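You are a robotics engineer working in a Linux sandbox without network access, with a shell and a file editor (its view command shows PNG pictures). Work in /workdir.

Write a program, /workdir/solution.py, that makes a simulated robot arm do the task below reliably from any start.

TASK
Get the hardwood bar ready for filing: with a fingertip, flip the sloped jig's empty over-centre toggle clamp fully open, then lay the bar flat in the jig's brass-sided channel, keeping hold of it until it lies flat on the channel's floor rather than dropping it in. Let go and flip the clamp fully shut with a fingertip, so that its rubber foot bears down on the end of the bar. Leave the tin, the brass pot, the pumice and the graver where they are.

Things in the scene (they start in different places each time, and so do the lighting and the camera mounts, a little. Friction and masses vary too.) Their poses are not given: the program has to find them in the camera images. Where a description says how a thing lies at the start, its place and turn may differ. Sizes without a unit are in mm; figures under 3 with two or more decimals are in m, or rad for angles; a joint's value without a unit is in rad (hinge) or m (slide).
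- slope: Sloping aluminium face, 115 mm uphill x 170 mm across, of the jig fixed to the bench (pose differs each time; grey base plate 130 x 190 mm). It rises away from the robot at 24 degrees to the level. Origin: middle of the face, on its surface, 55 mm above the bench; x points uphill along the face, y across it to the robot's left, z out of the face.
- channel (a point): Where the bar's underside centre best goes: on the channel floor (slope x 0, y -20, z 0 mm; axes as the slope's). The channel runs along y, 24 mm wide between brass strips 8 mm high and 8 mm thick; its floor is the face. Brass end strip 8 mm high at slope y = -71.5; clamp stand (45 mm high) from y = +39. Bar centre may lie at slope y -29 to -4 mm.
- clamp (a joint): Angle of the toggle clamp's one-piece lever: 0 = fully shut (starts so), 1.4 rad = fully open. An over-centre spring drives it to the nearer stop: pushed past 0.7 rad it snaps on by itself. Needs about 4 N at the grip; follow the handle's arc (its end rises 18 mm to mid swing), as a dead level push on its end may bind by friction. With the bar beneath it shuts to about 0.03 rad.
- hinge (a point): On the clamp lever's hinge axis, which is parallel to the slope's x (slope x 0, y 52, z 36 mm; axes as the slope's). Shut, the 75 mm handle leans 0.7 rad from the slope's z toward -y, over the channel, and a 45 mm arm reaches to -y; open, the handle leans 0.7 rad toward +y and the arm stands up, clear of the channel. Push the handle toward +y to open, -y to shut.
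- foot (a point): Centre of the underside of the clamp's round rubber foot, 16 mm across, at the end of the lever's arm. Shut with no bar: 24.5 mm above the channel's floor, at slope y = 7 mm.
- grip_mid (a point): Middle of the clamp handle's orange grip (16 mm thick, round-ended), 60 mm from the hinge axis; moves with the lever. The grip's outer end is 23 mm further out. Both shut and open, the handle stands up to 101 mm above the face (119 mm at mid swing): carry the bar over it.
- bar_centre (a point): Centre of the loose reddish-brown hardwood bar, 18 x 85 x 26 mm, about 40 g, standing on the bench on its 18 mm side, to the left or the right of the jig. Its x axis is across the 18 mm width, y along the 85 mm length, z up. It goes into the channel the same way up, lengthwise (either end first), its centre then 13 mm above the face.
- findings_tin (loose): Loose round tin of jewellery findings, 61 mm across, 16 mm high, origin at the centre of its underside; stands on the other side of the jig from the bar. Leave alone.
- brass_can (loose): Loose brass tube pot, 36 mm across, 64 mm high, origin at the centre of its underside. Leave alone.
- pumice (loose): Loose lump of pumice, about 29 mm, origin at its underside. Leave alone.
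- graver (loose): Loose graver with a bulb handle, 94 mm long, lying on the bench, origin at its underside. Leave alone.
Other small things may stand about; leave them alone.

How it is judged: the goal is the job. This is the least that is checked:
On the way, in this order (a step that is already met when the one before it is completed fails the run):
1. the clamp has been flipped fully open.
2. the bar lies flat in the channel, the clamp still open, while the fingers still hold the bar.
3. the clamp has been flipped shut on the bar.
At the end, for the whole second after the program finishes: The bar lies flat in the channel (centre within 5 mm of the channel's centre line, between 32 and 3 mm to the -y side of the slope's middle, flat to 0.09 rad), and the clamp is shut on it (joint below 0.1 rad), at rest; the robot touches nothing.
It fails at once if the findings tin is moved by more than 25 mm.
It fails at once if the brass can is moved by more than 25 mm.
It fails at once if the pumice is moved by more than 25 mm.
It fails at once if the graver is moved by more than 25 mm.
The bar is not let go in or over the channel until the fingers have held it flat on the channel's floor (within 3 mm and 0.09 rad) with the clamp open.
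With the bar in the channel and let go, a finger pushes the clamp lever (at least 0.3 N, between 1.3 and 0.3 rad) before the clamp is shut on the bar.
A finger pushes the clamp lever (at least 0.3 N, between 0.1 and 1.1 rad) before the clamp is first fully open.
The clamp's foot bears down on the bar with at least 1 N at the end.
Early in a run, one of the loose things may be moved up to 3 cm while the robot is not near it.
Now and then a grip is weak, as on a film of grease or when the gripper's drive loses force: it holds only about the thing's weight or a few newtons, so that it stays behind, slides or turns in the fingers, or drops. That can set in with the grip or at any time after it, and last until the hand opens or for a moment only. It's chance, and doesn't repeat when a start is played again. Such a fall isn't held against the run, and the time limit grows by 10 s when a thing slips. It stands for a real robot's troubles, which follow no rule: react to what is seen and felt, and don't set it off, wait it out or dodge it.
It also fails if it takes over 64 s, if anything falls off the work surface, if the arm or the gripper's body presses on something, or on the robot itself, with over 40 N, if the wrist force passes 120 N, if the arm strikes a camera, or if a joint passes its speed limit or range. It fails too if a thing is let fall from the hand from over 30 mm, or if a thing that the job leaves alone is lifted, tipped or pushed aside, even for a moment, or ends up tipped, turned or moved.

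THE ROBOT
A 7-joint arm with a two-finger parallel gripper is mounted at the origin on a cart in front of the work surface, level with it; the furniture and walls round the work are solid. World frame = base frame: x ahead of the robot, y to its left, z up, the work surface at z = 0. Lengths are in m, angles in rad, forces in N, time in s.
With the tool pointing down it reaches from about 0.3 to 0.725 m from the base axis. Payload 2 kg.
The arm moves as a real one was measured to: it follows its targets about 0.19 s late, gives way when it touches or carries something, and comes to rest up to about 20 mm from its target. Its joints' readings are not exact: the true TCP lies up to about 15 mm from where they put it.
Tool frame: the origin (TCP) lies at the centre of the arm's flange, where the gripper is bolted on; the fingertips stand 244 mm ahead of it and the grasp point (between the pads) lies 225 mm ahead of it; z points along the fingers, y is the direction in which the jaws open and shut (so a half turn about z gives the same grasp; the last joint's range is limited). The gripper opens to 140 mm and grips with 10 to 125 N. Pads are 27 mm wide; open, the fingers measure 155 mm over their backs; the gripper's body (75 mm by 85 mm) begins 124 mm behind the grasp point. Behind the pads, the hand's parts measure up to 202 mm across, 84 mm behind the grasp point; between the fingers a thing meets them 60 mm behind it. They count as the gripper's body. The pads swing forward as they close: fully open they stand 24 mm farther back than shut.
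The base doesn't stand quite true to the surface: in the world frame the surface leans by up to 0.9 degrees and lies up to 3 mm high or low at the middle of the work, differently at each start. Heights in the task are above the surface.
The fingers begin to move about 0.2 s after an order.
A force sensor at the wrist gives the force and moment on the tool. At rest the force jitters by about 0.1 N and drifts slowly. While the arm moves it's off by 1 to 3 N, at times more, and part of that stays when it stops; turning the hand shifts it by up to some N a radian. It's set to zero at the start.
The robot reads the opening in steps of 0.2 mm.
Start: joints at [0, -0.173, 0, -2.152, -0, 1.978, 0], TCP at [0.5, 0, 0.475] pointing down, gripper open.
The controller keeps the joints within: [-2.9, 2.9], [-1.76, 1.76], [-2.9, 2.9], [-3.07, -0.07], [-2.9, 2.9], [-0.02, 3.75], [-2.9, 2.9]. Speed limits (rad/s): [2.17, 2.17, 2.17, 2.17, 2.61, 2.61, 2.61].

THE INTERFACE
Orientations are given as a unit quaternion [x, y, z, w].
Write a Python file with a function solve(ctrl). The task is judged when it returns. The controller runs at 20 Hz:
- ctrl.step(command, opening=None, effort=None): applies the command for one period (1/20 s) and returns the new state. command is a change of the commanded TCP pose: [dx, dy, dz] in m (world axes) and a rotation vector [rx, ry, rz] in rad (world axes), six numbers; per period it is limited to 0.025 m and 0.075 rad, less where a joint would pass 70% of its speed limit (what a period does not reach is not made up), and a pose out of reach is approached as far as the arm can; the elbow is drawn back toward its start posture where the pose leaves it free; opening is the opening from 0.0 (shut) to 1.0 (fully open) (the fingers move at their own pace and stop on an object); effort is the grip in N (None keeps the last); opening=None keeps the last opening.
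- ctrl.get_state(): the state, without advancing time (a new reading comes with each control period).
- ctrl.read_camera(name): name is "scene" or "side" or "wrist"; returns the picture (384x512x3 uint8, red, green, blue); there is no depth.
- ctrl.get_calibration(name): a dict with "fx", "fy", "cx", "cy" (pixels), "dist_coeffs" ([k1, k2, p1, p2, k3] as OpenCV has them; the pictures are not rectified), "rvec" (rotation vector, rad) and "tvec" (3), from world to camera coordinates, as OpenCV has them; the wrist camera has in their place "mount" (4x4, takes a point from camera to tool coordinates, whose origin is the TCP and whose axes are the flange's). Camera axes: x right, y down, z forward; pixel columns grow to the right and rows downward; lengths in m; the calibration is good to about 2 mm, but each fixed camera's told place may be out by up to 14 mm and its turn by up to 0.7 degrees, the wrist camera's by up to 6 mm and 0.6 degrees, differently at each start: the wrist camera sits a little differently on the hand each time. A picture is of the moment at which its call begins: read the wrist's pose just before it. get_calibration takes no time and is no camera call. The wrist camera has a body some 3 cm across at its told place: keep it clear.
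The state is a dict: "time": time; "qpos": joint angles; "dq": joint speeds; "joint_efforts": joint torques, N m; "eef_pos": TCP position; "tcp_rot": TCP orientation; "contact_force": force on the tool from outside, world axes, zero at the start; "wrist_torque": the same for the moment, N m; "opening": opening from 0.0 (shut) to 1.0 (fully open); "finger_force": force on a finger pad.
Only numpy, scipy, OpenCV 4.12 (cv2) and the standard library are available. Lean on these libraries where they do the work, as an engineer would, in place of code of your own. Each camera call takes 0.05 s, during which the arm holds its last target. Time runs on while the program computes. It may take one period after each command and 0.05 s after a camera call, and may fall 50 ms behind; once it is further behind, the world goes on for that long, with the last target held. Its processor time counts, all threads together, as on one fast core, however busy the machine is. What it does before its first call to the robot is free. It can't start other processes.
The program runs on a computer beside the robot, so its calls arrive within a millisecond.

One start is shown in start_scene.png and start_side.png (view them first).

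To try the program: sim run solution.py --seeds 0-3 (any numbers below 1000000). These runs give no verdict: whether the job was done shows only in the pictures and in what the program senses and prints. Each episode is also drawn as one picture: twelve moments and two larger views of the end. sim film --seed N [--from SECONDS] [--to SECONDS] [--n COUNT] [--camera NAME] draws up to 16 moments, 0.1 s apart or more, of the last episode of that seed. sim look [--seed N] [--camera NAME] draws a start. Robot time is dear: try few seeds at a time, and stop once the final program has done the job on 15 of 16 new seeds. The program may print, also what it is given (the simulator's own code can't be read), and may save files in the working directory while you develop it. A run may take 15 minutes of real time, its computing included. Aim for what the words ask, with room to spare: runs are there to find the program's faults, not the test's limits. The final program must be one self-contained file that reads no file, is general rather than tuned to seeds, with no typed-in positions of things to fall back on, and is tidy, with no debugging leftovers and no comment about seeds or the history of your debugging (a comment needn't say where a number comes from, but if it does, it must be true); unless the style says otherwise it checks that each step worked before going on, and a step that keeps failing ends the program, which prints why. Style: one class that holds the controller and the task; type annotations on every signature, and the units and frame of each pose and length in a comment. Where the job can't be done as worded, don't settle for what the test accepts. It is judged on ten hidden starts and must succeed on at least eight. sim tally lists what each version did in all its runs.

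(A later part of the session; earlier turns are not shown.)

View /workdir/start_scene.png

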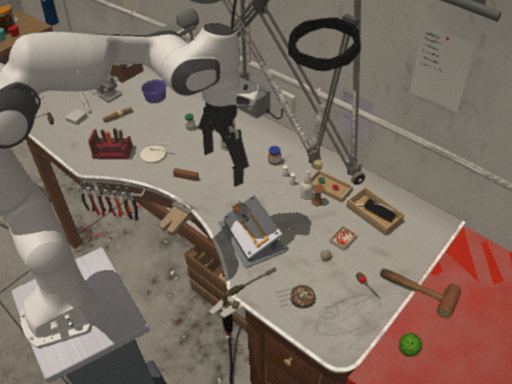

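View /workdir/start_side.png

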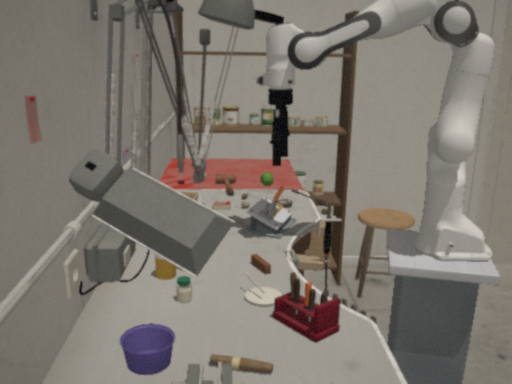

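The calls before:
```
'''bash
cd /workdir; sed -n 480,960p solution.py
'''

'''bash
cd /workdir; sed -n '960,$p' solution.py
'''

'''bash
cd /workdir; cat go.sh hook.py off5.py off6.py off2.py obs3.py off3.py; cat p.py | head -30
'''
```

```text
    for label, rest in product(np.flatnonzero(stats[1:, cv2.CC_STAT_AREA] > 40) + 1, rests):
        spot = cast(view, centres[label], rest.plane)
        local = transform(np.linalg.inv(rest.plane), spot)
        area = stats[label, cv2.CC_STAT_AREA] * np.sum((spot - view.eye) ** 2) / focal_length ** 2
        if np.all(abs(local[:2]) < rest.extent) and 0.0005 < area < 0.0045:  # m^2
            blob = (labels == label).astype(np.uint8)
            bars = [rest.plane @ make_pose(local, (0, 0, yaw)) @ make_pose(turn=(0, rest.roll, 0))
                    for yaw in np.radians(np.arange(0, 180, 7.5))]
            found.append(max(((overlap(view, blob, bar), bar) for bar in bars),
                             key=lambda entry: entry[0]))
    return sorted(found, key=lambda entry: -entry[0])


def refine_bar(views: Sequence[View], bar: Array, spread: Sequence[float]) -> tuple[float, Array]:
    """Fit the bar's outline; returns its mean overlap in the views, and its pose (world).

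    spread: how far the given pose (world) may be out, along (m) and about (rad) the axes of the
    bar rolled top up.
    """
    if top_up(bar)[1]:
        spread = np.take(spread, (2, 1, 0, 5, 4, 3))
    woods = [woodiness(view) for view in views]
    tints = [view.rgb[..., 0] - view.rgb[..., 1] for view in views]
    seen = bar
    for images, reach, least_drop, noise in ((woods, 12, 0.2, 2.0), (woods, 5, 0.2, 1.0),
                                             (woods, 2, 0.2, 0.7), (tints, 1, 2, 0.7)):
        sightings = []
        for view, image in zip(views, images):
            points, normals = outline(view, seen, BAR_SIZE)
            edges = sight_edges(view, image, seen, points, normals, reach, least_drop)
            at_end = abs(edges.points[:, 1:2]) > 0.499 * BAR_SIZE[1]
            # The ends tell the bar's distance far better than its width does.
            sightings.append(edges._replace(normals=edges.normals * np.where(at_end, 1.0, 0.35)))
        seen = fit_pose(bar, spread, seen, sightings, noise)
    return float(np.mean([overlap(view, wood_mask(view), seen) for view in views])), seen


# ---------------------------------------------------------------- keeping clear of the clutter

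def registered(view: View, bar: Array) -> View:
    """The view moved sideways until it shows the bar just at its pose (world)."""
    _, seen = refine_bar([view], bar, (0.003, 0.003, 1e-4, 1e-4, 1e-4, 1e-4))
    shift = seen[:3, 3] - bar[:3, 3]  # m, world axes
    return view._replace(matrix=view.matrix @ make_pose(shift), eye=view.eye - shift)


def find_edges(views: Sequence[View], bar: Array, bench: float) -> Array:
    """Points (m, world) on the edges of things round the bar's pose and the bench's height (world).

    Level planes are swept through three wrist views. An edge lies at the height where two views
    clearly agree on it and the third does not show bare bench.
    """
    size, unseen, centre = 256, 10.0, np.r_[bar[:2, 3], bench]
    round_bar = transform(bar, box_corners(BAR_SIZE + 0.008))
    details = []
    for view in views:
        grey = cv2.log(view.rgb.mean(axis=2) + 15)
        wood = woodiness(view) * paint(np.zeros_like(grey), project(view, round_bar))
        grey += wood * (cv2.blur(grey, (61, 61)) - grey)  # fade the bar, to see what is over it
        detail = cv2.GaussianBlur(grey, (0, 0), 1.0) - cv2.GaussianBlur(grey, (0, 0), 3.0)
        black_hand = view.blocked * (view.rgb.max(axis=2) < 40)
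        hidden = cv2.dilate(black_hand, np.ones((11, 11)), borderValue=1.0)
        details.append(np.where(hidden > 0, np.float32(unseen), detail))
    eye = np.mean([view.eye for view in views], axis=0)
    heights = centre[2] + np.arange(-0.02, 0.165, 0.005)
    grids, layers = [], []  # grids: from a layer's pixels to world (m), along rays from the eye
    for height in heights:
        share = (eye[2] - height) / (eye[2] - centre[2])
        step = 0.0014 * share
        x, y, _ = eye + share * (centre - eye) - step * size / 2
        grids.append(np.array([[step, 0, x], [0, step, y], [0, 0, height], [0, 0, 1]]))
        warped = [cv2.warpPerspective(detail, view.matrix @ grids[-1], (size, size),
                                      flags=cv2.INTER_LINEAR | cv2.WARP_INVERSE_MAP,
                                      borderValue=unseen)
                  for view, detail in zip(views, details)]
        images = warped + [warped[k - 1] - warped[k - 2] for k in range(3)]
        layers.append([cv2.blur(abs(image), (5, 5))[::2, ::2] for image in images])
    energies, mismatches = np.split(np.swapaxes(layers, 0, 1), 2)
    points = []
    for third in range(3):
        energy = np.maximum(energies[third - 1], energies[third - 2])
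        costs = np.where((energy > 0.015) & (energy < 0.3), mismatches[third] / (energy + 0.005), 2)
        best, least = costs.argmin(axis=0), costs.min(axis=0)
        rival = np.where(abs(heights[:, None, None] - heights[best]) > 0.022, costs, 2).min(axis=0)
        witness = np.take_along_axis(energies[third], best[None], axis=0)[0]
        rows, columns = np.nonzero((least < 0.4) & (least < 0.55 * rival) & (witness > 0.012))
        pixels = np.c_[2 * columns, 2 * rows, np.ones(len(rows))]
        points.append(np.einsum("nij,nj->ni", np.array(grids)[best[rows, columns], :3], pixels))
    points = np.concatenate(points)
    on_bar = sum(Delaunay(project(view, round_bar)).find_simplex(project(view, points)) >= 0
                 for view in views)
    apart = box_distance(transform(np.linalg.inv(bar), points), BAR_SIZE / 2) > 0.014
    points = np.unique(np.round(points[apart & (on_bar < 2)] / 0.004), axis=0) * 0.004
    for least_neighbours in (14, 7):  # stray matches have few
        neighbours = KDTree(points).query_ball_point(points, 0.012, return_length=True)
        points = points[neighbours >= least_neighbours]
    return points


def complete_obstacles(edges: Array, view: View, bar: Array, bench: float) -> Array:
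    """Points (m, world) on the edges of things, with more where those things must be too.

    Low things are taken as solid down to the bench's height (m, world). Whatever hides part of the
    bar at its pose (world) is taken to be as high as the edges next to it.
    """
    low = edges[edges[:, 2] < bench + 0.075]
    columns = [np.minimum(low, [np.inf, np.inf, bench + height]) for height in (0.025, 0.045)]
    shape = paint(np.zeros_like(view.blocked), project(view, transform(bar, box_corners(BAR_SIZE))))
    hidden = cv2.erode(shape, np.ones((7, 7))) * (1 - view.blocked) * (1 - wood_mask(view))
    rays = np.reshape([cast(view, pixel, make_pose((0, 0, bench + height)))
                       for pixel in np.argwhere(hidden)[::4, ::-1]
                       for height in np.arange(0.045, 0.13, 0.01)], (-1, 3))
    beside = KDTree(edges[edges[:, 2] > bench + 0.045]).query(rays)[0] < 0.035
    return np.concatenate([edges, *columns, rays[beside]])


def open_jig_points() -> Array:
    """Points (m, slope frame) over the jig's face, its clamp's stand and its open lever."""
    face = np.mgrid[-0.0575:0.0575:9j, -0.085:0.085:13j, 0:1].reshape(3, -1).T
    stand = np.mgrid[-0.015:0.015:3j, 0.039:0.065:3j, 0.005:0.045:3j].reshape(3, -1).T
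    handle = [handle_point(LEVER_OPEN, radius) for radius in np.linspace(0.015, HANDLE_LENGTH, 6)]
    arm_and_foot = [(0, 0.048, 0.06), (0, 0.044, 0.08), (0, 0.038, 0.079)]
    lever = np.r_[handle, arm_and_foot][:, None] + GRIP_RADIUS * SPHERE[::2]
    return np.r_[face, stand, lever.reshape(-1, 3)]


def box_distance(points: Array, half_size: Sequence[float]) -> Array:
    """Distance (m) of points (m, box frame) from a box centred on its frame; negative inside."""
    beyond = abs(points) - half_size
    return np.linalg.norm(np.maximum(beyond, 0), axis=-1) + np.minimum(beyond.max(axis=-1), 0)


def crowding(route: Sequence[Array], bar: Array, gap: float, obstacles: Array) -> float:
    """Cost (m) that grows as the hand and the bar fall short of their due room on a route.

    The route's tip poses (world) share one orientation; at the last, the bar is at its pose
    (world). gap is the jaws' opening (m), and the obstacles are points (m, world).
    """
    ends = np.array([pose[:3, 3] - route[-1][:3, 3] for pose in route])
    shifts = np.concatenate([np.linspace(a, b, int(np.linalg.norm(b - a) / 0.025) + 2)
                             for a, b in zip(ends, ends[1:])])
    points = obstacles - shifts[:, None]
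    margins = np.interp(obstacles[:, 2] - bar[2, 3], (0.02, 0.06), (0.008, 0.028))
    hand = ((0.025, 0.0135, gap / 2 + PAD_THICKNESS, 0.025),  # m, tip frame: how far back a
            (0.058, 0.016, gap / 2 + 0.02, 0.013),            # part's centre is, and its half size
            (0.086, 0.02, gap / 2 + 0.033, 0.015),
            (0.126, 0.02, 0.064 + 0.26 * gap, 0.025),
            (0.2, 0.04, 0.045, 0.06))
    local = transform(np.linalg.inv(route[-1]), points)
    room = np.min([box_distance(local + [0, 0, back], half) for back, *half in hand], axis=0)
    lifted = transform(np.linalg.inv(bar), points[shifts[:, 2] > 0.015])
    bar_room = box_distance(lifted, BAR_SIZE / 2) + 0.01  # it may pass closer than the hand
    shortfalls = [np.maximum(margins - gaps, 0) for gaps in (room, bar_room)]
    return sum(np.max(short + 0.06 * (short / margins) ** 3, initial=0.0) for short in shortfalls)


def off_centre_grips() -> Iterator[tuple[float, Array]]:
    """Penalties (m) and tip poses (bar frame) that hold the bar across, toward either end."""
    stances = [*product((0.012, 0.024), (0.0, 0.2, 0.4, 0.6)), (0.031, 0.0), (0.031, 0.2)]  # m, rad
    for spin, (along, lean) in product((0, np.pi), stances):
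        rise = 0.7 * PAD_WIDTH / 2 * np.sin(lean)  # m: for the pads' low corner
        tip = make_pose(turn=(0, 0, spin)) @ make_pose((0, along, rise), (-lean, 0, 0))
        penalty = 0.004 + 8 * along ** 2 + 0.015 * lean
        yield penalty, tip @ JAWS_ALONG_X
        if lean < 0.3 and along < 0.03:  # the camera may then be on the outer side too
            yield penalty + 0.006, tip @ make_pose(turn=(0, 0, np.pi)) @ JAWS_ALONG_X


def plan_route(grips: Sequence[tuple[float, Array]], bar: Array, gap: float, obstacles: Array,
               height: float) -> tuple[float, list[Array]]:
    """The best way down from a height (m, world) to one of the grips, and its cost (m).

    A grip is a penalty (m) and a tip pose (world); the other arguments are as for crowding. The
    route's tip poses (world) lead down, sideways in under any overhang, and along the fingers.
    """
    sidesteps = [np.zeros(3)] + [length * np.array([np.cos(angle), np.sin(angle), 0])
                                 for length in (0.04, 0.08) for angle in np.arange(8) * np.pi / 4]
    options = []
    for penalty, tip in grips:
        if wrist_twist(tip) < 2.65:
            near = tip @ make_pose((0, 0, -0.034))
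            last_leg = crowding([near, tip], bar, gap, obstacles)  # no route to it costs less
            options += [(penalty + 0.04 * np.linalg.norm(sidestep), last_leg, sidestep, near, tip)
                        for sidestep in sidesteps]
    options.sort(key=lambda option: sum(option[:2]))
    best_cost, best = np.inf, []
    for penalty, last_leg, sidestep, near, tip in options:
        if penalty + last_leg >= best_cost:
            break
        aside = make_pose(sidestep) @ near
        high = raised(aside, max(height - aside[2, 3], 0.0))
        route = [high, aside, near, tip] if sidestep.any() else [high, near, tip]
        reach = np.hypot(*(high @ np.linalg.inv(TIP))[:2, 3])  # m, of the flange
        too_far = reach - 0.72 + 0.06 * np.linalg.norm(tip[:2, 2])
        too_near = 0.34 + 0.12 * tip[:2, 2] @ tip[:2, 3] / np.linalg.norm(tip[:2, 3]) - reach
        cost = (penalty + max(0.3 * too_far, too_near, 0.0) + crowding(route, bar, gap, obstacles)
                + 0.3 * max(lamp_excess(aside), lamp_excess(near)))
        if cost < best_cost:
            best_cost, best = cost, route
    return best_cost, best


# ---------------------------------------------------------------- the task

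class BarClamper:
    """The controller and the task. A step that fails raises RuntimeError with the reason."""

    def __init__(self, ctrl: Any) -> None:
        """Take the robot's controller; nothing moves yet."""
        self.ctrl = ctrl
        self.state = ctrl.get_state()
        self.lenses = {name: ctrl.get_calibration(name) for name in ("scene", "wrist")}
        self.mount = np.array(self.lenses["wrist"]["mount"])  # wrist camera's pose, tool frame
        self.goal = self.tip()  # pose (world) at which the tip is wanted
        self.past_goals = deque([self.goal] * LAG_PERIODS, maxlen=LAG_PERIODS)
        self.sent = self.tool()  # pose (world) that the commands so far add up to
        self.trim = np.zeros(6)  # m and rad, world axes: added to the goal against sag
        self.lead = np.zeros(7)  # rad: added to the joints' targets against friction
        self.wanted_gap = FULL_GAP  # m
        self.pace = 1.0  # share of the usual speed on the route in hand
        self.slope: Optional[Array] = None  # pose, world
        self.lever = LEVER_SHUT  # rad
        self.held: Optional[Array] = None  # pose (tip frame) of the bar while it is gripped
        self.home: Optional[Array] = None  # pose (world) at which the bar first stood
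        self.hint: Optional[Array] = None  # pose (world) at which the bar last left the fingers
        self.start_views: list[View] = []
        self.obstacles = self.home_obstacles = np.empty((0, 3))  # m, world: seen round bar and home
        self.bumps = np.empty((0, 3))  # m, world: where the hand has met something unseen
        self.trail: list[tuple[Array, float]] = []  # the way back up: tip poses (world) and m/s

    # ------------------------------------------------------------ senses

    def tool(self) -> Array:
        """Measured pose (world) of the tool."""
        turn = Rotation.from_quat(self.state["tcp_rot"]).as_rotvec()
        return make_pose(self.state["eef_pos"], turn)

    def tip(self) -> Array:
        """Measured pose (world) of the tip."""
        return self.tool() @ TIP

    def gap(self) -> float:
        """Measured opening (m) of the jaws."""
        return self.state["opening"] * FULL_GAP

    def force(self) -> Array:
        """Force (N, world axes) on the tool."""
        return np.array(self.state["contact_force"])

    def look(self, name: str = "wrist") -> View:
        """A picture from a camera, with the hand masked out of the wrist camera's."""
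        self.state = self.ctrl.get_state()
        picture, lens = self.ctrl.read_camera(name), self.lenses[name]
        if name != "wrist":
            camera = np.linalg.inv(make_pose(np.ravel(lens["tvec"]), lens["rvec"]))
            return make_view(picture, lens, camera)
        tool = self.tool() @ make_pose((0, 0, -DEPTH_BIAS))
        view = make_view(picture, lens, tool @ self.mount)
        block_hand(view, tool, self.gap())
        return view

    def look_for_wood(self) -> View:
        """A wrist picture with the orange grip masked out too, as its colour is near the bar's."""
        view = self.look()
        paint(view.blocked, grip_pixels(view, self.slope, self.lever, 0.005))
        return view

    # ------------------------------------------------------------ motion

    def tick(self, gain: float = 0.0) -> None:
        """Command the goal for one period; gain is the share of the error added to the trim."""
        trim = self.trim + gain * difference(self.past_goals[0], self.tip())
        self.trim = np.clip(trim, -TRIM_LIMIT, TRIM_LIMIT)
        self.sent = displaced(self.sent, self.trim - trim)  # the arm never made the excess
        self.past_goals.append(self.goal)
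        target = displaced(self.goal, self.trim + jacobian(self.state["qpos"]) @ self.lead)
        command = difference(target @ np.linalg.inv(TIP), self.sent)
        command /= max(1.0, *np.linalg.norm(command.reshape(2, 3), axis=1) / (0.024, 0.072))
        self.sent = displaced(self.sent, command)
        self.state = self.ctrl.step(command, self.wanted_gap / FULL_GAP, GRIP_FORCE)
        if self.held is not None and self.gap() < BAR_SIZE[0] / 2:
            self.hint, self.held = self.tip() @ self.held, None
            self.halt()
            raise RuntimeError("the bar slipped out of the fingers")

    def advance(self, goal: Array, gain: float) -> None:
        """Go on to a path's next tip pose (world), leading each joint the way it is to turn."""
        turns = np.linalg.pinv(jacobian(self.state["qpos"])) @ difference(goal, self.goal)
        if abs(turns).max() > 1e-5:
            self.lead += 0.5 * (DEAD_BANDS * np.tanh(15 * turns / abs(turns).max()) - self.lead)
        self.goal = goal
        self.tick(gain)

    def halt(self) -> None:
        """Make the goal the place where the tip is."""
        self.goal = self.tip()
        self.past_goals.extend([self.goal] * LAG_PERIODS)

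    def follow(self, path: Callable[[float], Array], duration: float, gain: float,
               limit: float) -> None:
        """Lead the tip along path(0..1), a pose (world), unless it meets more than limit (N)."""
        rest = self.force()
        count = max(int(np.ceil(duration / PERIOD)), 1)
        for share in np.arange(1, count + 1) / count:
            if gain == 0:
                self.trim *= 0.98  # the sag it made up for changes over a long move
            self.advance(path(share), gain)
            if min(np.linalg.norm(self.force() - rest), np.linalg.norm(self.force())) > limit:
                self.recoil()
                raise RuntimeError("the hand met something on its way")

    def recoil(self) -> None:
        """Note where the hand has met something, and ease off the way it is pushed."""
        fingers = self.held is None and self.state["finger_force"] > 2.0
        across, back = (0.004, 0.0) if fingers else (0.025, 0.06)  # m: fingertips, or knuckles
        spots = np.array([[0, side * (self.gap() / 2 + across), -back] for side in (-1, 1)])
        self.bumps = np.r_[self.bumps, transform(self.tip(), spots)]
        self.halt()
        self.goal = make_pose(0.01 * self.force() / np.linalg.norm(self.force())) @ self.goal
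        for _ in range(2 * LAG_PERIODS):
            self.tick()

    def move(self, target: Array, speed: float = 0.28, limit: float = 18.0) -> None:
        """Move the tip smoothly to a pose (world) at a mean speed (m/s), guarded by limit (N)."""
        start, target = heading(self.goal), tucked(target)
        span = heading(target) - start
        swing = (target - self.goal) @ np.linalg.inv(TIP)
        distance = max(np.linalg.norm(span[:3]), np.linalg.norm(swing[:3, 3]))  # of tip or flange
        duration = max(distance / speed, np.linalg.norm(span[3:]) / 0.9, 2.2 * np.sqrt(distance))
        self.follow(lambda u: tucked(from_heading(start + span * u * u * (3 - 2 * u))), duration,
                    0.06 if distance < 0.11 or speed < 0.085 else 0.0, limit)

    def settle(self, tolerance: float, timeout: float = 1.5) -> None:
        """Wait until the tip stays within tolerance (m) of the goal, for at most timeout (s)."""
        calm = 0
        for index in range(int(timeout / PERIOD)):
            self.tick(0.12 if index >= LAG_PERIODS else 0.04)
            error = np.linalg.norm(difference(self.goal, self.tip()).reshape(2, 3), axis=1)
            calm = calm + 1 if error[0] < tolerance and error[1] < 12 * tolerance else 0
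            if calm >= 3:
                return

    def set_jaws(self, gap: float) -> None:
        """Open or shut the jaws toward gap (m) and wait until they stop."""
        self.wanted_gap = gap
        gaps = deque(maxlen=3)
        for index in range(40):
            self.tick()
            gaps.append(self.gap())
            if abs(self.gap() - gap) < 0.001 or (index >= 8 and np.ptp(gaps) < 0.0003):
                return

    def travel_height(self) -> float:
        """Height (m, world) of the tip at which a carried bar clears the jig and the clutter."""
        return self.slope[2, 3] + OVER_HANDLE * np.cos(SLOPE_TILT)

    def descend(self, target: Array, speed: float) -> None:
        """Move warily to a tip pose (world) among things, at speed (m/s), noting the way back."""
        self.trail.append((self.goal, 1.6 * speed))
        self.move(target, speed, 8.0)

    def withdraw(self) -> None:
        """Go back up the way the hand came down."""
        while self.trail:
            self.move(*self.trail[-1])
            self.trail.pop()

    def travel(self, target: Array) -> None:
        """Go at the travel height to a tip pose (world), or to the place straight above it."""
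        self.withdraw()
        if self.goal[2, 3] < self.travel_height() - 0.03:
            self.move(raised(self.goal, self.travel_height() - self.goal[2, 3]), 0.15)
        self.move(raised(target, max(self.travel_height() - target[2, 3], 0.0)))

    def approach(self, route: Sequence[Array], cost: float) -> None:
        """Follow a route of tip poses (world) but for its last leg; a high cost (m) slows it."""
        self.pace = np.interp(cost, (0.0, 0.04), (1.0, 0.5))
        if np.linalg.norm(route[0][:2, 3] - self.goal[:2, 3]) > 0.1:
            self.travel(route[0])
        self.move(route[0])
        self.settle(0.01)
        for waypoint in route[1:-1]:
            self.descend(waypoint, 0.09 * self.pace)
        self.settle(0.004)

    def lower(self, target: Array, up: Array, press: float, gate: Optional[float] = None) -> None:
        """Lower the tip slowly against the unit vector up (world), toward a pose (world).

        It stops when the force has grown by press (N). At the height gate (m) above the pose,
        if given, it waits until the held bar is lined up sideways.
        """
        rest, waited = self.force() @ up, 0.0
        height = (self.goal[:3, 3] - target[:3, 3]) @ up
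        while self.force() @ up - rest < press:
            if height < -0.03:
                raise RuntimeError("the bar met no surface where one was expected")
            error = difference(self.tip(), target)
            aside = abs(error[:3] @ target[:3, 1]) + abs(error[3:] @ up) * BAR_SIZE[1] / 2
            if gate is not None and 0 < height - gate < 0.002 and aside > 0.0018 and waited < 2.5:
                waited += PERIOD
            else:
                height -= 0.018 * PERIOD
            self.advance(make_pose(up * height) @ target, 0.1)
        height = (self.tip()[:3, 3] - target[:3, 3]) @ up - 0.002  # keeps a light pressure
        self.goal = make_pose(up * height) @ target
        for _ in range(LAG_PERIODS):
            self.tick()

    # ------------------------------------------------------------ the jig and its clamp

    def calibrate_camera(self) -> None:
        """Correct the wrist camera's mount by where it sees the open fingers."""
        picture = self.ctrl.read_camera("wrist")
        mount = fit_mount(make_view(picture, self.lenses["wrist"], np.eye(4)), self.mount)
        if mount is None:
            self.move(self.goal @ make_pose((0.03, 0.03, 0)))
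            raise RuntimeError("the fingers do not show clearly")
        self.mount = mount
        self.start_views = [self.look("scene"), self.look()]

    def view_jig(self, along: float) -> View:
        """Look at the whole jig past the shut fingers, from over the place along (m) its y axis."""
        self.move(self.slope @ make_pose((0.045, along, OVER_HANDLE)) @ JAWS_ALONG_Y)
        self.settle(0.012)
        return self.look()

    def spot_jig(self) -> None:
        """Find the jig roughly, looking from further out if the fingers hide it."""
        start, self.wanted_gap = self.goal, 0.0
        self.slope = find_jig(self.start_views[-1])
        for aside in (0.0, 0.08, -0.08):  # m, tip frame
            if self.slope is None:
                self.move(start @ make_pose((0.12, aside, -0.01), (0, 0.25, 0)))
                self.settle(0.012)
                self.slope = find_jig(self.look())
        if self.slope is None:
            raise RuntimeError("the jig is not in sight")

    def survey_jig(self) -> None:
        """Measure the jig from close by."""
        view = self.view_jig(-0.02)
        rough = find_jig(view)
        fine = None if rough is None else refine_jig(view, rough, 0.009, 6)
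        if fine is None:  # the next try sees it from another side, and in another light
            self.slope = (self.slope if rough is None else rough) @ make_pose((0.01, 0.02, 0))
            raise RuntimeError("the jig's screws do not show clearly")
        self.slope = fine

    def track_jig(self, view: View) -> None:
        """Update the slope's pose from a close view, as the arm's errors vary with its posture."""
        seen = refine_jig(view, self.slope, 0.003, 4)
        if seen is None:
            seen = refine_jig(view, self.slope, 0.009, 5)
        if seen is not None:
            self.slope = seen

    def flip_clamp(self, end: float) -> None:
        """Push the handle over centre with a fingertip's back, toward the stop at end (rad)."""
        start = LEVER_OPEN - end
        way = np.sign(end - start)
        last = LEVER_UPRIGHT + way * 0.35

        def behind_handle(angle: float, clearance: float = 0.0) -> Array:
            """Tip pose (world) that is clearance (m) short of the handle's end at the angle."""
            point = handle_point(angle, HANDLE_LENGTH)
            if way * (angle - LEVER_UPRIGHT) > 0:  # stay high while the clamp's arm snaps past
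                point[2] = HINGE[2] + HANDLE_LENGTH
            point -= [0, way * (GRIP_RADIUS + PAD_THICKNESS + clearance), 0.016]
            return self.slope @ make_pose(point) @ JAWS_ALONG_Y

        ready = behind_handle(start, 0.016)
        depth = OVER_HANDLE - (np.linalg.inv(self.slope) @ ready)[2, 3]
        self.withdraw()
        self.wanted_gap = 0.0
        self.move(ready @ make_pose((0, 0, -depth)))
        self.settle(0.008)
        self.set_jaws(0.0)
        self.descend(ready, 0.07)
        self.settle(0.004)
        self.move(behind_handle(start))
        self.follow(lambda u: behind_handle(start + u * (last - start)), 1.7, 0.03, 25.0)
```

```text
        self.follow(lambda u: behind_handle(start + u * (last - start)), 1.7, 0.03, 25.0)
        self.settle(0.008, 0.4)
        self.trail = []
        self.move(self.goal @ make_pose((0.01, 0, -0.035)))
        view = self.view_jig(0.02)
        self.track_jig(view)
        angle = lever_angle(view, self.slope)
        if angle is None or abs(angle - end) > 0.13:
            raise RuntimeError(f"the lever stands at {angle} rad instead of {end}")
        self.lever = end

    # ------------------------------------------------------------ finding the bar

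    def rests(self) -> list[Rest]:
        """How the bar may lie: upright on the bench until it has been handled."""
        bench = make_pose((0.5, 0, self.slope[2, 3] - SLOPE_HEIGHT))
        surfaces = [(bench, (0.2, 0.55))]  # the part of the bench within the arm's reach
        attitudes = [(BAR_SIZE[2], 0.0)]
        if self.home is not None:
            surfaces.append((self.slope @ make_pose((0, 0, STRIP_HEIGHT / 2)), (0.07, 0.1)))
            attitudes.append((BAR_SIZE[0], np.pi / 2))
        return [Rest(surface @ make_pose((0, 0, height / 2)), extent, roll)
                for surface, extent in surfaces for height, roll in attitudes]

    def grasp_pose(self, thing: Array) -> Array:
        """Tip pose (world) at a thing's pose (world), jaws along its x, with least turning."""
        def turning(tip: Array) -> float:
            """Weighted yaw (rad) from here to the tip pose (world) and on to the channel."""
            yaws = [heading(pose)[5] for pose in (self.goal, tip, self.slope @ JAWS_ALONG_X)]
            return abs(np.diff(yaws)) @ (1.0, 1.5) + 20 * (wrist_twist(tip) > 2.4)

        return min((thing @ make_pose(turn=(0, 0, spin)) @ JAWS_ALONG_X for spin in (0, np.pi)),
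                   key=turning)

    def look_down_on(self, bar: Array) -> View:
        """Look, jaws open, straight down on a rough pose (world) of the bar."""
        x, y, _, _, _, yaw = heading(self.grasp_pose(levelled(bar)))
        within_reach = min(1.0, 0.68 / np.hypot(x, y))
        self.wanted_gap = FULL_GAP
        self.travel(from_heading([x * within_reach, y * within_reach, 0, 0, 0, yaw]))
        self.settle(0.012)
        self.set_jaws(FULL_GAP)
        return self.look_for_wood()

    def measure_bar(self, rough: Array) -> Optional[Array]:
        """Pose (world) of the bar near a rough pose (world), or None; maps the clutter round it."""
        for _ in range(2):
            views = [self.look_down_on(rough)]
            found = find_bars(views[0], self.rests()) + find_bars(views[0], self.rests(), 15)
            merits = [score - np.linalg.norm(bar[:2, 3] - rough[:2, 3]) for score, bar in found]
            if max(merits, default=0.0) < 0.45:
                return None
            best = found[np.argmax(merits)][1]
            offset, rough = np.linalg.norm(best[:2, 3] - rough[:2, 3]), best
            if offset < 0.06:
                break
        start, inward = self.goal, -np.sign(self.goal[1, 3])
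        for step in ((-0.045, 0.025 * inward, 0), (0, 0.05 * inward, 0)):  # m, world axes
            self.move(make_pose(step) @ start)
            self.settle(0.015)
            views.append(self.look_for_wood())
        fits = [refine_bar(views, bar, (0.012, 0.012, 0.008, 0.002, 0.002, 0.2))
                for _, bar in found if np.linalg.norm(bar[:2, 3] - rough[:2, 3]) < 0.03]
        score, bar = max(fits, key=lambda fit: fit[0])
        if self.home is not None:  # after a fall it may lie propped up at any tilt
            fits = [refine_bar(views, flat, [0.015] * 3 + [0.2] * 3) for _, flat in fits]
            propped = max(fits, key=lambda fit: fit[0])
            if propped[0] > score + 0.035:
                score, bar = propped
        if score < 0.6:
            return None
        self.map_clutter(views, bar)
        return bar

    def map_clutter(self, views: Sequence[View], bar: Array) -> None:
        """Note all that stands in the hand's way round the bar at a pose (world)."""
        bench = self.slope[2, 3] - SLOPE_HEIGHT
        views = [registered(view, bar) for view in views]
        seen = complete_obstacles(find_edges(views, bar, bench), views[0], bar, bench)
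        jig = transform(self.slope, open_jig_points())
        points = np.r_[seen, jig, self.bumps, self.home_obstacles]
        points = points[transform(np.linalg.inv(top_up(bar)[0]), points)[:, 2] > 0.004]
        self.obstacles = points[np.unique(np.round(points / 0.007), axis=0, return_index=True)[1]]

    def leads(self) -> Iterator[Array]:
        """Rough poses (world) over which to look for the bar, the likeliest first."""
        hint, views, self.hint, self.start_views = self.hint, self.start_views, None, []
        if hint is not None:
            yield hint
        found = [entry for view in views or [self.look("scene")]
                 for entry in find_bars(view, self.rests())]
        score, bar = max(found, key=lambda entry: entry[0], default=(0.0, None))
        if score > 0.55:
            yield bar
        if self.home is not None:
            yield from (self.slope @ make_pose((-0.06, 0, 0), (0, 0, np.pi / 2)), self.home)
        for side in (1, -1):  # of the jig
            yield make_pose(self.slope[:3, 3] + [-0.06, side * 0.28, 0], (0, 0, np.pi / 2))

    def find_bar(self) -> Array:
        """Pose (world) of the bar, with the hand left above it."""
        self.withdraw()
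        for lead in self.leads():
            bar = self.measure_bar(lead)
            if bar is not None:
                return bar
        raise RuntimeError("the bar is not in sight")

    # ------------------------------------------------------------ handling the bar

    def close_on(self, bar: Array, width: float) -> None:
        """Grip the bar, which is at a pose (world) and width (m) across between the jaws."""
        self.set_jaws(0.0)
        if abs(self.gap() - width) > 0.0055 or self.state["finger_force"] < 1.0:
            self.set_jaws(width + 0.026)
            self.hint = bar
            raise RuntimeError("the fingers got no proper grip on the bar")
        self.held = np.linalg.inv(self.tip()) @ bar

    def let_go(self, room: float = 0.026) -> None:
        """Open the jaws by room (m), and draw the fingers slowly off the bar."""
        self.hint, self.held = self.tip() @ self.held, None
        self.set_jaws(self.gap() + room)
        self.move(self.goal @ make_pose((0, 0, -0.024)), 0.03)

    def pick_up(self, bar: Array, height: float) -> None:
        """Come down from a height (m, world), grip the bar at a pose (world) across, and lift it.

        The grip is upright and central if there is room, else nearer one end and leaning away.
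        """
        top, on_side = top_up(bar)
        width = BAR_SIZE[2 if on_side else 0]
        grips = [(0.0, self.grasp_pose(top) @ make_pose((0, 0, -GRIP_RISE)))]
        self.wanted_gap = width + 0.026
        cost, route = plan_route(grips, bar, self.wanted_gap, self.obstacles, height)
        if cost > 0.004:
            self.wanted_gap = width + 0.018
            grips += [(penalty, top @ grip) for penalty, grip in off_centre_grips()]
            cost, route = plan_route(grips, bar, self.wanted_gap, self.obstacles, height)
            cost += 0.012  # for the narrow opening
        self.approach(route, cost)
        self.grasp(bar, np.linalg.inv(bar) @ route[-1])

    def grasp(self, bar: Array, grip: Array) -> None:
        """From just above the bar at a pose (world), take it at a tip pose (bar frame) and lift."""
        on_side = top_up(bar)[1]
        bar = self.measure_closely(bar)
        self.descend(bar @ grip, 0.035 * self.pace)
        self.settle(0.002)
        self.close_on(bar, BAR_SIZE[2 if on_side else 0])
        # The pads have centred the bar and squared it, all but its pitch about the jaws' axis.
        offset = difference(self.held @ grip, np.eye(4)) * [1, 0, 1, 0, 1, 0]
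        self.held = make_pose(offset[:3], offset[3:]) @ np.linalg.inv(grip)
        if not on_side:
            _, seen = refine_bar([self.look_for_wood()], self.tip() @ self.held,
                                 (0.001, 0.003, 0.0005, 0.005, 0.003, 0.008))
            self.held = np.linalg.inv(self.tip()) @ seen
        self.withdraw()

    def measure_closely(self, bar: Array) -> Array:
        """Pose (world) of the bar just beyond the fingers, given a nearly right one (world)."""
        spread = (0.006, 0.006, 0.002, 0.002, 0.002, 0.05)
        score, bar = refine_bar([self.look_for_wood()], bar, spread)
        if score < 0.6:
            raise RuntimeError("the bar does not show between the fingers")
        return bar

    def check_hold(self, view: View) -> None:
        """Check in a wrist view that the bar has not slid or turned in the fingers."""
        bar = self.tip() @ self.held
        score, seen = refine_bar([view], bar, (0.001, 0.005, 0.004, 0.1, 0.005, 0.01))
        points, normals = outline(view, seen, BAR_SIZE)
        pixels = project(view, transform(seen, points))
        visible = read(view.blocked, pixels[None], 1.0)[0] == 0
        shift = abs(misfit(bar, [Sighting(view, points, pixels, normals)]))[visible]  # pixels
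        if score < 0.65 or np.sum(shift > 2.5) > 3:
            raise RuntimeError("the bar has shifted in the fingers")

    def press_flat(self, target: Array) -> None:
        """Lower the bar into the channel, toward a tip pose (world), and press it flat."""
        self.trail.append((self.goal, 0.15))
        self.lower(target, self.slope[:3, 2], 3.5, STRIP_HEIGHT + 0.003)
        trim = self.trim
        self.lower(target, self.slope[:3, 2], 9.0)
        self.trim = trim  # eases the pressure again

    def put_back(self) -> tuple[Array, Array]:
        """Set the bar down where it first stood; its pose (world) and the tip's (bar frame)."""
        top, on_side = top_up(self.tip() @ self.held)
        grip = np.linalg.inv(top) @ self.tip()  # tip pose, in the frame of the bar rolled top up
        place = raised(top_up(self.home)[0], on_side * (BAR_SIZE[0] - BAR_SIZE[2]) / 2)
        grips = [(0.001 * abs(heading(tip)[5] - heading(self.goal)[5]), tip)
                 for tip in (place @ make_pose(turn=(0, 0, spin)) @ grip for spin in (0, np.pi))]
        cost, route = plan_route(grips, place, self.gap() + 0.026, self.home_obstacles,
                                 self.travel_height())
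        self.approach(route, cost)
        self.trail.append((self.goal, 0.06))
        self.lower(route[-1], -route[-1][:3, 2], 4.0)
        self.let_go()
        return route[-1] @ np.linalg.inv(grip), grip

    def regrip(self) -> None:
        """Set the held bar down so that it settles, and end with it gripped the right way up."""
        upright = self.gap() < BAR_SIZE[0] + 0.002
        bar, grip = self.put_back()
        if upright:
            self.move(*self.trail.pop())
            self.settle(0.004)
            self.grasp(bar, grip)
        else:
            self.fetch_upright()

    def clear_height(self, bar: Array) -> float:
        """Height (m, world) at which the hand can turn over the clutter round a pose (world)."""
        near = np.linalg.norm(self.obstacles[:, :2] - bar[:2, 3], axis=1) < 0.16
        highest = np.max(self.obstacles[near, 2], initial=bar[2, 3] + 0.03)
        return min(highest + 0.03, self.travel_height())

    def plan_roll(self, bar: Array) -> Optional[tuple[float, list[Array], list[Array]]]:
        """Cost (m) and two routes (tip poses, world) to stand up the bar, if there is room.

        The bar lies on its side at a pose (world). It is gripped by its ends with the hand leaning
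        one way, and set down leaning the other, where it lies or, if that is not on the bench,
        where it first stood.
        """
        top, lean, gap = top_up(bar)[0], np.radians(39.0), BAR_SIZE[1] + 0.026
        if top[2, 2] > 0.995:
            place, clutter, height = raised(top, 0.006), self.obstacles, self.clear_height(bar)
        else:
            place, clutter = raised(self.home, 0.002), self.home_obstacles
            height = self.travel_height()

        def end_grip(side: int, spin: float) -> Array:
            """Tip pose, in the frame of the bar rolled top up, that holds it by its ends."""
            upright = make_pose((0, 0, 0.004 - pad_setback(BAR_SIZE[1])), (0, 0, spin))
            return make_pose(turn=(0, side * lean, 0)) @ upright @ JAWS_ALONG_Y

        best = 0.06, [], []  # no costlier plan will do
        for side, spin in product((-1, 1), (0, np.pi)):
            take = top @ end_grip(side, spin)
            turning = abs(heading(take)[5] - heading(self.goal)[5])
            out_cost, out = plan_route([(0.002 * turning, take)], bar, gap, self.obstacles, height)
            if out_cost >= best[0]:
                continue
            leaves = []
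            for yaw in np.radians(np.arange(-180, 180, 45)):
                leave = place @ make_pose(turn=(0, 0, yaw)) @ end_grip(-side, spin)
                turning = abs(heading(leave)[5] - heading(take)[5])
                leaves.append((0.006 * abs(np.sin(yaw)) + 0.002 * turning, leave))
            back_cost, back = plan_route(leaves, place, gap, clutter, height)
            if out_cost + back_cost < best[0]:
                best = out_cost + back_cost, out, back
        return best if best[1] else None

    def stand_up(self, bar: Array, cost: float, out: list[Array], back: list[Array]) -> Array:
        """Roll the bar at a pose (world) upright as plan_roll planned; its new pose (world)."""
        self.wanted_gap = BAR_SIZE[1] + 0.026
        self.approach(out, cost / 2)
        seen = self.measure_closely(bar)
        self.descend(make_pose(seen[:3, 3] - bar[:3, 3]) @ out[-1], 0.04)
        self.settle(0.003)
        self.close_on(seen, BAR_SIZE[1])
        self.withdraw()
        self.approach(back, cost / 2)
        self.descend(back[-1] @ make_pose((0, 0, -0.016)), 0.04)
        self.lower(back[-1], -back[-1][:3, 2], 3.0)
        self.let_go()
        self.withdraw()
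        return raised(levelled(self.hint), -0.002)

    def fetch_upright(self) -> None:
        """End with the bar gripped the right way up, standing it up first if it has fallen."""
        for _ in range(3):
            self.hint = bar = self.find_bar()
            if self.home is None:
                self.home, self.home_obstacles = bar, self.obstacles
            top, on_side = top_up(bar)
            if top[2, 2] < 0.65:
                raise RuntimeError("the bar lies too steeply to be gripped")
            if not on_side:
                self.pick_up(bar, self.travel_height())
                return
            plan = self.plan_roll(bar)
            if plan is not None:
                bar = self.stand_up(bar, *plan)
                if top[2, 2] > 0.995:
                    self.pick_up(bar, self.clear_height(bar))
                    return
            elif np.linalg.norm(bar[:2, 3] - self.home[:2, 3]) > 0.02:
                self.pick_up(bar, self.travel_height())
                self.put_back()
            else:
                raise RuntimeError("there is no room to stand the bar up")
        raise RuntimeError("the bar will not stand up")

    def seat_pose(self, height: float = 0.0) -> Array:
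        """Tip pose (world) that holds the bar height (m) above its seat in the channel.

        The wrist camera goes away from the clamp, unless the hand is off centre: then that does.
        """
        grip = np.linalg.inv(top_up(self.tip() @ self.held)[0]) @ self.tip()  # tip pose, bar frame
        off_centre = (grip @ np.linalg.inv(TIP))[1, 3]
        end_for_end = off_centre > 0 if abs(off_centre) > 0.008 else grip[1, 0] < 0
        return self.slope @ make_pose(BAR_SEAT + [0, 0, height], (0, 0, np.pi * end_for_end)) @ grip

    def inspect_hold(self) -> None:
        """Measure the jig again, and check the bar in the fingers."""
        view = self.look_for_wood()
        self.track_jig(view)
        self.check_hold(view)

    def check_seated(self) -> None:
        """Check, from above the jig, that the released bar lies in the channel."""
        score, bar = refine_bar([self.look_for_wood()], self.slope @ make_pose(BAR_SEAT),
                                (0.004, 0.006, 0.002, 0.02, 0.02, 0.05))
        error = difference(np.linalg.inv(self.slope) @ bar, make_pose(BAR_SEAT))
        if score < 0.65 or abs(error[0]) > 0.005 or abs(error[1]) > 0.011 or abs(error[5]) > 0.09:
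            raise RuntimeError("the bar does not lie in the channel")

    def load_bar(self) -> None:
        """Fetch the bar, hold it flat on the channel's floor, and let go."""
        if self.held is None:
            self.fetch_upright()
        else:
            self.regrip()
        self.check_hold(self.look_for_wood())
        self.travel(self.seat_pose(OVER_HANDLE - BAR_SEAT[2]))
        self.settle(0.008)
        self.inspect_hold()
        self.descend(self.seat_pose(0.032), 0.09)
        self.settle(0.003)
        self.inspect_hold()
        self.press_flat(self.seat_pose())
        self.track_jig(self.look_for_wood())
        error = transform(np.linalg.inv(self.slope) @ self.tip(), self.held[:3, 3]) - BAR_SEAT
        if error[2] > 0.004 or abs(error[0]) > 0.008:
            raise RuntimeError("the bar has not reached the channel's floor")
        self.let_go(0.04)
        self.withdraw()
        self.wanted_gap = 0.0
        self.track_jig(self.view_jig(0.09))
        self.check_seated()

    # ------------------------------------------------------------ the sequence

    def attempt(self, name: str, step: Callable[[], None], tries: int) -> bool:
        """Run a step until it works, at most tries times, printing why each try failed."""
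        for _ in range(tries):
            try:
                step()
                return True
            except RuntimeError as reason:
                print(f"{self.state['time']:.1f} s, {name}: {reason}")
        print(f"Giving up: could not {name}.")
        return False

    def run(self) -> None:
        """Do the job, stopping at a step that keeps failing."""
        steps = (("calibrate the wrist camera", self.calibrate_camera, 3),
                 ("find the jig", self.spot_jig, 1),
                 ("measure the jig", self.survey_jig, 3),
                 ("open the clamp", lambda: self.flip_clamp(LEVER_OPEN), 3),
                 ("lay the bar in the channel", self.load_bar, 5),
                 ("shut the clamp", lambda: self.flip_clamp(LEVER_SHUT), 3),
                 ("confirm the result", self.check_seated, 2))
        if all(self.attempt(*step) for step in steps):
            print("The bar is clamped in the channel.")


def solve(ctrl: Any) -> None:
    """Entry point."""
    BarClamper(ctrl).run()
```

```text
# usage: go.sh seeds [cond]
cat solution.py hook.py > dev.py
[ -n "$2" ] && sed "s/COND/$2/" inj.py >> dev.py
sim run dev.py --seeds $1 | grep -v -e ' run$' -e printed:

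import pickle as _pk, os as _os
np.set_printoptions(precision=1,suppress=True,linewidth=170,floatmode='fixed')
_ME=[None];_L=[]
def _p(*a): _L.append(' '.join(['%.1f'%_ME[0].state['time']]+[str(x) for x in a]))
_d=lambda a,b:difference(np.linalg.inv(b)@a,np.eye(4))*1e3
_rb,_rj,_la=refine_bar,refine_jig,lever_angle
def refine_bar(v,b,s):
    r=_rb(v,b,s);_p('bar %.2f'%r[0],r[1][:3,3]*1e3,_d(r[1],b));return r
def refine_jig(v,b,s,n):
    r=_rj(v,b,s,n);_p('jig',s,None if r is None else _d(r,b));return r
def lever_angle(v,s):
    r=_la(v,s);_p('lever',r if r is None else round(r,3));return r
def _wrap(n):
    f=getattr(BarClamper,n)
    def g(self,*a,**k):
        _p('>',n); r=f(self,*a,**k)
        if n=='lower': _p('lowered',_d(self.tip(),a[0]))
        if n=='close_on': _p('gap %.1f'%(self.gap()*1e3),round(self.state['finger_force']))
        return r
    setattr(BarClamper,n,g)
for _n in 'flip_clamp find_bar pick_up close_on put_back stand_up lower let_go'.split(): _wrap(_n)
INJECT=None
class _Rec:
    def __init__(s,c): s.c=c; s.log=[]; s.pics=[]; s.me=None
    def get_state(s): return s.c.get_state()
    def get_calibration(s,n): return s.c.get_calibration(n)
    def step(s,*a,**k):
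        if INJECT: a=INJECT(s.me,a)
        r=s.c.step(*a,**k); s.log.append((r,s.me.goal,s.me.trim,s.me.slope,a)); return r
    def read_camera(s,n):
        st=s.c.get_state(); im=s.c.read_camera(n); s.pics.append((n,st,im,s.me.mount,s.me.slope,s.me.held)); return im
def solve(ctrl):
    r=_Rec(ctrl); me=_ME[0]=r.me=BarClamper(r)
    try: me.run()
    finally:
        key='%04d'%(int(abs(me.lenses['scene']['tvec'][0])*1e6)%10000)
        _pk.dump((me.lenses,r.log,r.pics),open('d/r_%s.pkl'%key,'wb')); open('d/l_%s.txt'%key,'w').write('\n'.join(_L)+'\n')
        print('saved',key,[l for l in _L if 'felt' in l or 'plan' in l or 'lowered' in l or 'lever' in l or 'None' in l])
_pr=plan_route
def plan_route(g,b,gap,o,h):
    r=_pr(g,b,gap,o,h)
    if r[1]: _p('plan cost %.1f crowd %.1f n=%d'%(r[0]*1e3,crowding(r[1],b,gap,o)*1e3,len(o)),'legs',len(r[1]),'tip in bar',(np.linalg.inv(b)@r[1][-1])[:3,3]*1e3,'tilt %.0f twist %.1f'%(np.degrees(np.arccos(-r[1][-1][2,2])),wrist_twist(r[1][-1])))
    return r
from obs3 import *
for key in '6566 8761 9950 7450 2443 4784 5214 1424 6471 1793 9636 7459'.split():
    cal,log,pics=pickle.load(open('d/r_%s.pkl'%key,'rb'));r=[];last=None
    for n,s,im,M,J,H in pics:
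        if n!='wrist' or H is None or s['opening']*140>19: last=None;continue
        if last is None: last=1;continue
        T=tool(s)@make_pose((0,0,-DEPTH_BIAS));v=make_view(im,cal['wrist'],T@M);block_hand(v,T,s['opening']*.14);paint(v.blocked,grip_pixels(v,J,1.4,.005))
        bar=tool(s)@TIP@H
        score,seen=refine_bar([v],bar,(0.001,0.005,0.004,0.1,0.005,0.01))
        p,nn=outline(v,seen,BAR_SIZE);px=project(v,transform(seen,p));vis=read(v.blocked,px[None],1.)[0]==0
        sh=np.sort(abs(misfit(bar,[Sighting(v,p,px,nn)]))[vis])
        r.append('%.1f:%.2f/%.1f'%(s['time'],score,sh[-4]))
    print(key,*r)
from obs3 import *
out=[]
for a in sys.argv[1:]:
    key,t=a.split(':');cal,log,pics=pickle.load(open('d/r_%s.pkl'%key,'rb'))
    P=[p for p in pics if p[0]=='wrist']
    n,s,im,M,J,H=P[int(t)] if t[0]=='-' else min(P,key=lambda p:abs(p[1]['time']-float(t)))
    T=tool(s)@make_pose((0,0,-DEPTH_BIAS));v=make_view(im,cal['wrist'],T@M);block_hand(v,T,s['opening']*.14);paint(v.blocked,grip_pixels(v,J,1.4,.005))
    bar=tool(s)@TIP@H;score,seen=refine_bar([v],bar,(0.001,0.005,0.004,0.1,0.005,0.01));print(a,score)
    c=lambda x:cv2.resize(x[130:330,170:290],None,fx=4,fy=4,interpolation=cv2.INTER_NEAREST)
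    x=c(np.clip(v.rgb,0,255).astype(np.uint8)[:,:,::-1]).copy();w=c(np.dstack([v.blocked*120,woodiness(v)*255,woodiness(v)*255]).astype(np.uint8))
    for b,col in ((bar,(0,255,0)),(seen,(255,0,255))):
        for y in (x,w): cv2.polylines(y,[cv2.convexHull(((project(v,transform(b,box_corners(BAR_SIZE)))-[169.5,129.5])*4).astype(np.int32))],True,col,1)
    out+=[x,w]
cv2.imwrite('m.png',np.hstack(out))
from obs3 import *
import glob,re
for key in '5214 1424 6471 1793 9636 7459 2443 9950 7450 0826 1574'.split():
    L=open('d/l_%s.txt'%key).read().split('\n')
    i=[k for k,l in enumerate(L) if 'felt' in l][0]
    bars=[l for l in L[:i] if ' bar ' in l and 'plan' not in l]
    t3,tc=float(bars[-2].split()[0]),float(bars[-1].split()[0])
    z=float(re.findall(r'\[([^\]]*)\]',bars[-1])[0].split()[2])+float(L[i].split()[-1])
    V,b,J=load(key,t3)
    cal,log,pics=pickle.load(open('d/r_%s.pkl'%key,'rb'))
    n,s,im,M,J,H=min([p for p in pics if p[0]=='wrist'],key=lambda p:abs(p[1]['time']-tc))
    T=tool(s)@make_pose((0,0,-DEPTH_BIAS));v=make_view(im,cal['wrist'],T@M);block_hand(v,T,s['opening']*.14)
    print(key,'3view %.1f'%(b[2,3]*1e3-z),'jig %.1f'%((J[2,3]-.042)*1e3-z),['%.1f'%(refine_bar([v],b,(.006,.006,q,.002,.002,.05))[1][2,3]*1e3-z) for q in (.005,.002,.0014,.001)])
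import sys,pickle,time
from solution import *
np.set_printoptions(precision=1,suppress=True,linewidth=170,floatmode='fixed')
def tool(s): return make_pose(s['eef_pos'],Rotation.from_quat(s['tcp_rot']).as_rotvec())
def load(key,t):
    cal,log,pics=pickle.load(open('d/r_%s.pkl'%key,'rb'))
    P=[p for p in pics if p[0]=='wrist' and p[1]['time']<t+.1][-3:];V=[]
    for n,s,im,M,J,H in P:
        T=tool(s)@make_pose((0,0,-DEPTH_BIAS));v=make_view(im,cal['wrist'],T@M);block_hand(v,T,s['opening']*.14)
        paint(v.blocked,grip_pixels(v,J,1.4,.005));V.append(v)
    bench=make_pose((.5,0,J[2,3]-.055))
    rests=[Rest(bench@make_pose((0,0,h/2)),(.2,.55),r) for h,r in ((.026,0),(.018,np.pi/2))]
    b=max((refine_bar(V,b,(0.012,0.012,0.008,0.002,0.002,0.2)) for _,b in find_bars(V[0],rests,15)[:2]),key=lambda f:f[0])[1]
    return V,b,J
if __name__=='__main__':
  rows=[]
  for a in sys.argv[1:]:
    key,t=a.split(':');V,b,J=load(key,float(t))
    t0=time.time();P=find_edges(V,b,J[2,3]-.055);print(a,len(P),time.time()-t0)
    P=P[P[:,2]>b[2,3]+.004];row=[]
    for v in V:
        im=cv2.resize(np.clip(v.rgb,0,255).astype(np.uint8)[:,:,::-1],None,fx=1.3,fy=1.3)
        for p,u in zip(P,project(v,P)):
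            c=cv2.applyColorMap(np.uint8([[np.clip((p[2]-b[2,3]+.013)/.12,0,1)*255]]),cv2.COLORMAP_JET)[0,0].tolist()
            cv2.circle(im,tuple((u*1.3).astype(int)),1,c,-1)
        row.append(im)
    rows.append(np.hstack(row))
  cv2.imwrite('m2.png',np.vstack(rows))
from obs3 import *
import solution
class Stop(Exception): pass
pr=solution.plan_route
def plan(g,b,gap,o,h):
    t0=time.time();c,r=pr(g,b,gap,o,h);side=(r[0][:2,3]-r[-2][:2,3])*1e3
    print('   cost %.1f crowd %.1f n=%d'%(c*1e3,crowding(r,b,gap,o)*1e3,len(o)),'side',side,'tip',(np.linalg.inv(b)@r[-1])[:3,3]*1e3,'tilt %.0f twist %.1f t=%.2f'%(np.degrees(np.arccos(-r[-1][2,2])),wrist_twist(r[-1]),time.time()-t0))
    global R;R=r
    if len(g)>1 or c<=.004: raise Stop
    return c,r
solution.plan_route=plan
tiles=[]
for a in sys.argv[1:]:
    key,t=a.split(':');V,b,J=load(key,float(t));print(a)
    me=BarClamper.__new__(BarClamper);me.slope=J;me.bumps=me.home_obstacles=np.empty((0,3));me.goal=levelled(b)@JAWS_ALONG_X
    me.map_clutter(V,b)
    try: me.pick_up(b,me.travel_height())
    except Stop: pass
    im=np.full((480,480,3),255,np.uint8);f=lambda p:(np.stack([p[...,1]-b[1,3],p[...,0]-b[0,3]],-1)*1600+240).astype(int)
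    o=me.obstacles[np.argsort(me.obstacles[:,2])]
    for p in o: cv2.circle(im,tuple(f(p).tolist()),3,cv2.applyColorMap(np.uint8([[np.clip((p[2]-b[2,3]+.013)/.12,0,1)*255]]),cv2.COLORMAP_JET)[0,0].tolist(),-1)
    box=lambda P,s,c:cv2.polylines(im,[cv2.convexHull(f(transform(P,box_corners(np.array(s)))).astype(np.int32))],True,c,1)
    box(b,BAR_SIZE,(0,0,160))
    for back,*h in ((.025,.0135,.0295,.025),(.058,.016,.042,.013),(.105,.02,.064,.045)): box(R[-1]@make_pose((0,0,-back)),2*np.array(h),(0,0,0))
    cv2.line(im,tuple(f(R[0][:3,3]).tolist()),tuple(f(R[-2][:3,3]).tolist()),(255,0,255),2);cv2.putText(im,a,(5,20),0,.6,(0,0,0),2)
    tiles.append(im)
while len(tiles)%4: tiles.append(tiles[0]*0)
cv2.imwrite('m2.png',np.vstack([np.hstack(tiles[i:i+4]) for i in range(0,len(tiles),4)]))
s=open('solution.py').read()
def rep(a,b,n=1):
    global s
    assert s.count(a)==n,(a,s.count(a)); s=s.replace(a,b)
rep("(0.66, 0.56)","(0.68, 0.56)")
rep('''def find_edges(''','''def registered(view: View, bar: Array) -> View:
    """The view moved sideways until it shows the bar just at its pose (world)."""
    _, seen = refine_bar([view], bar, (0.003, 0.003, 1e-4, 1e-4, 1e-4, 1e-4))
    shift = seen[:3, 3] - bar[:3, 3]  # m, world axes
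    return view._replace(matrix=view.matrix @ make_pose(shift), eye=view.eye - shift)


def find_edges(''')
rep('''        seen = complete_obstacles(''','''        views = [registered(view, bar) for view in views]
        seen = complete_obstacles(''')
open('solution.py','w').write(s)
```

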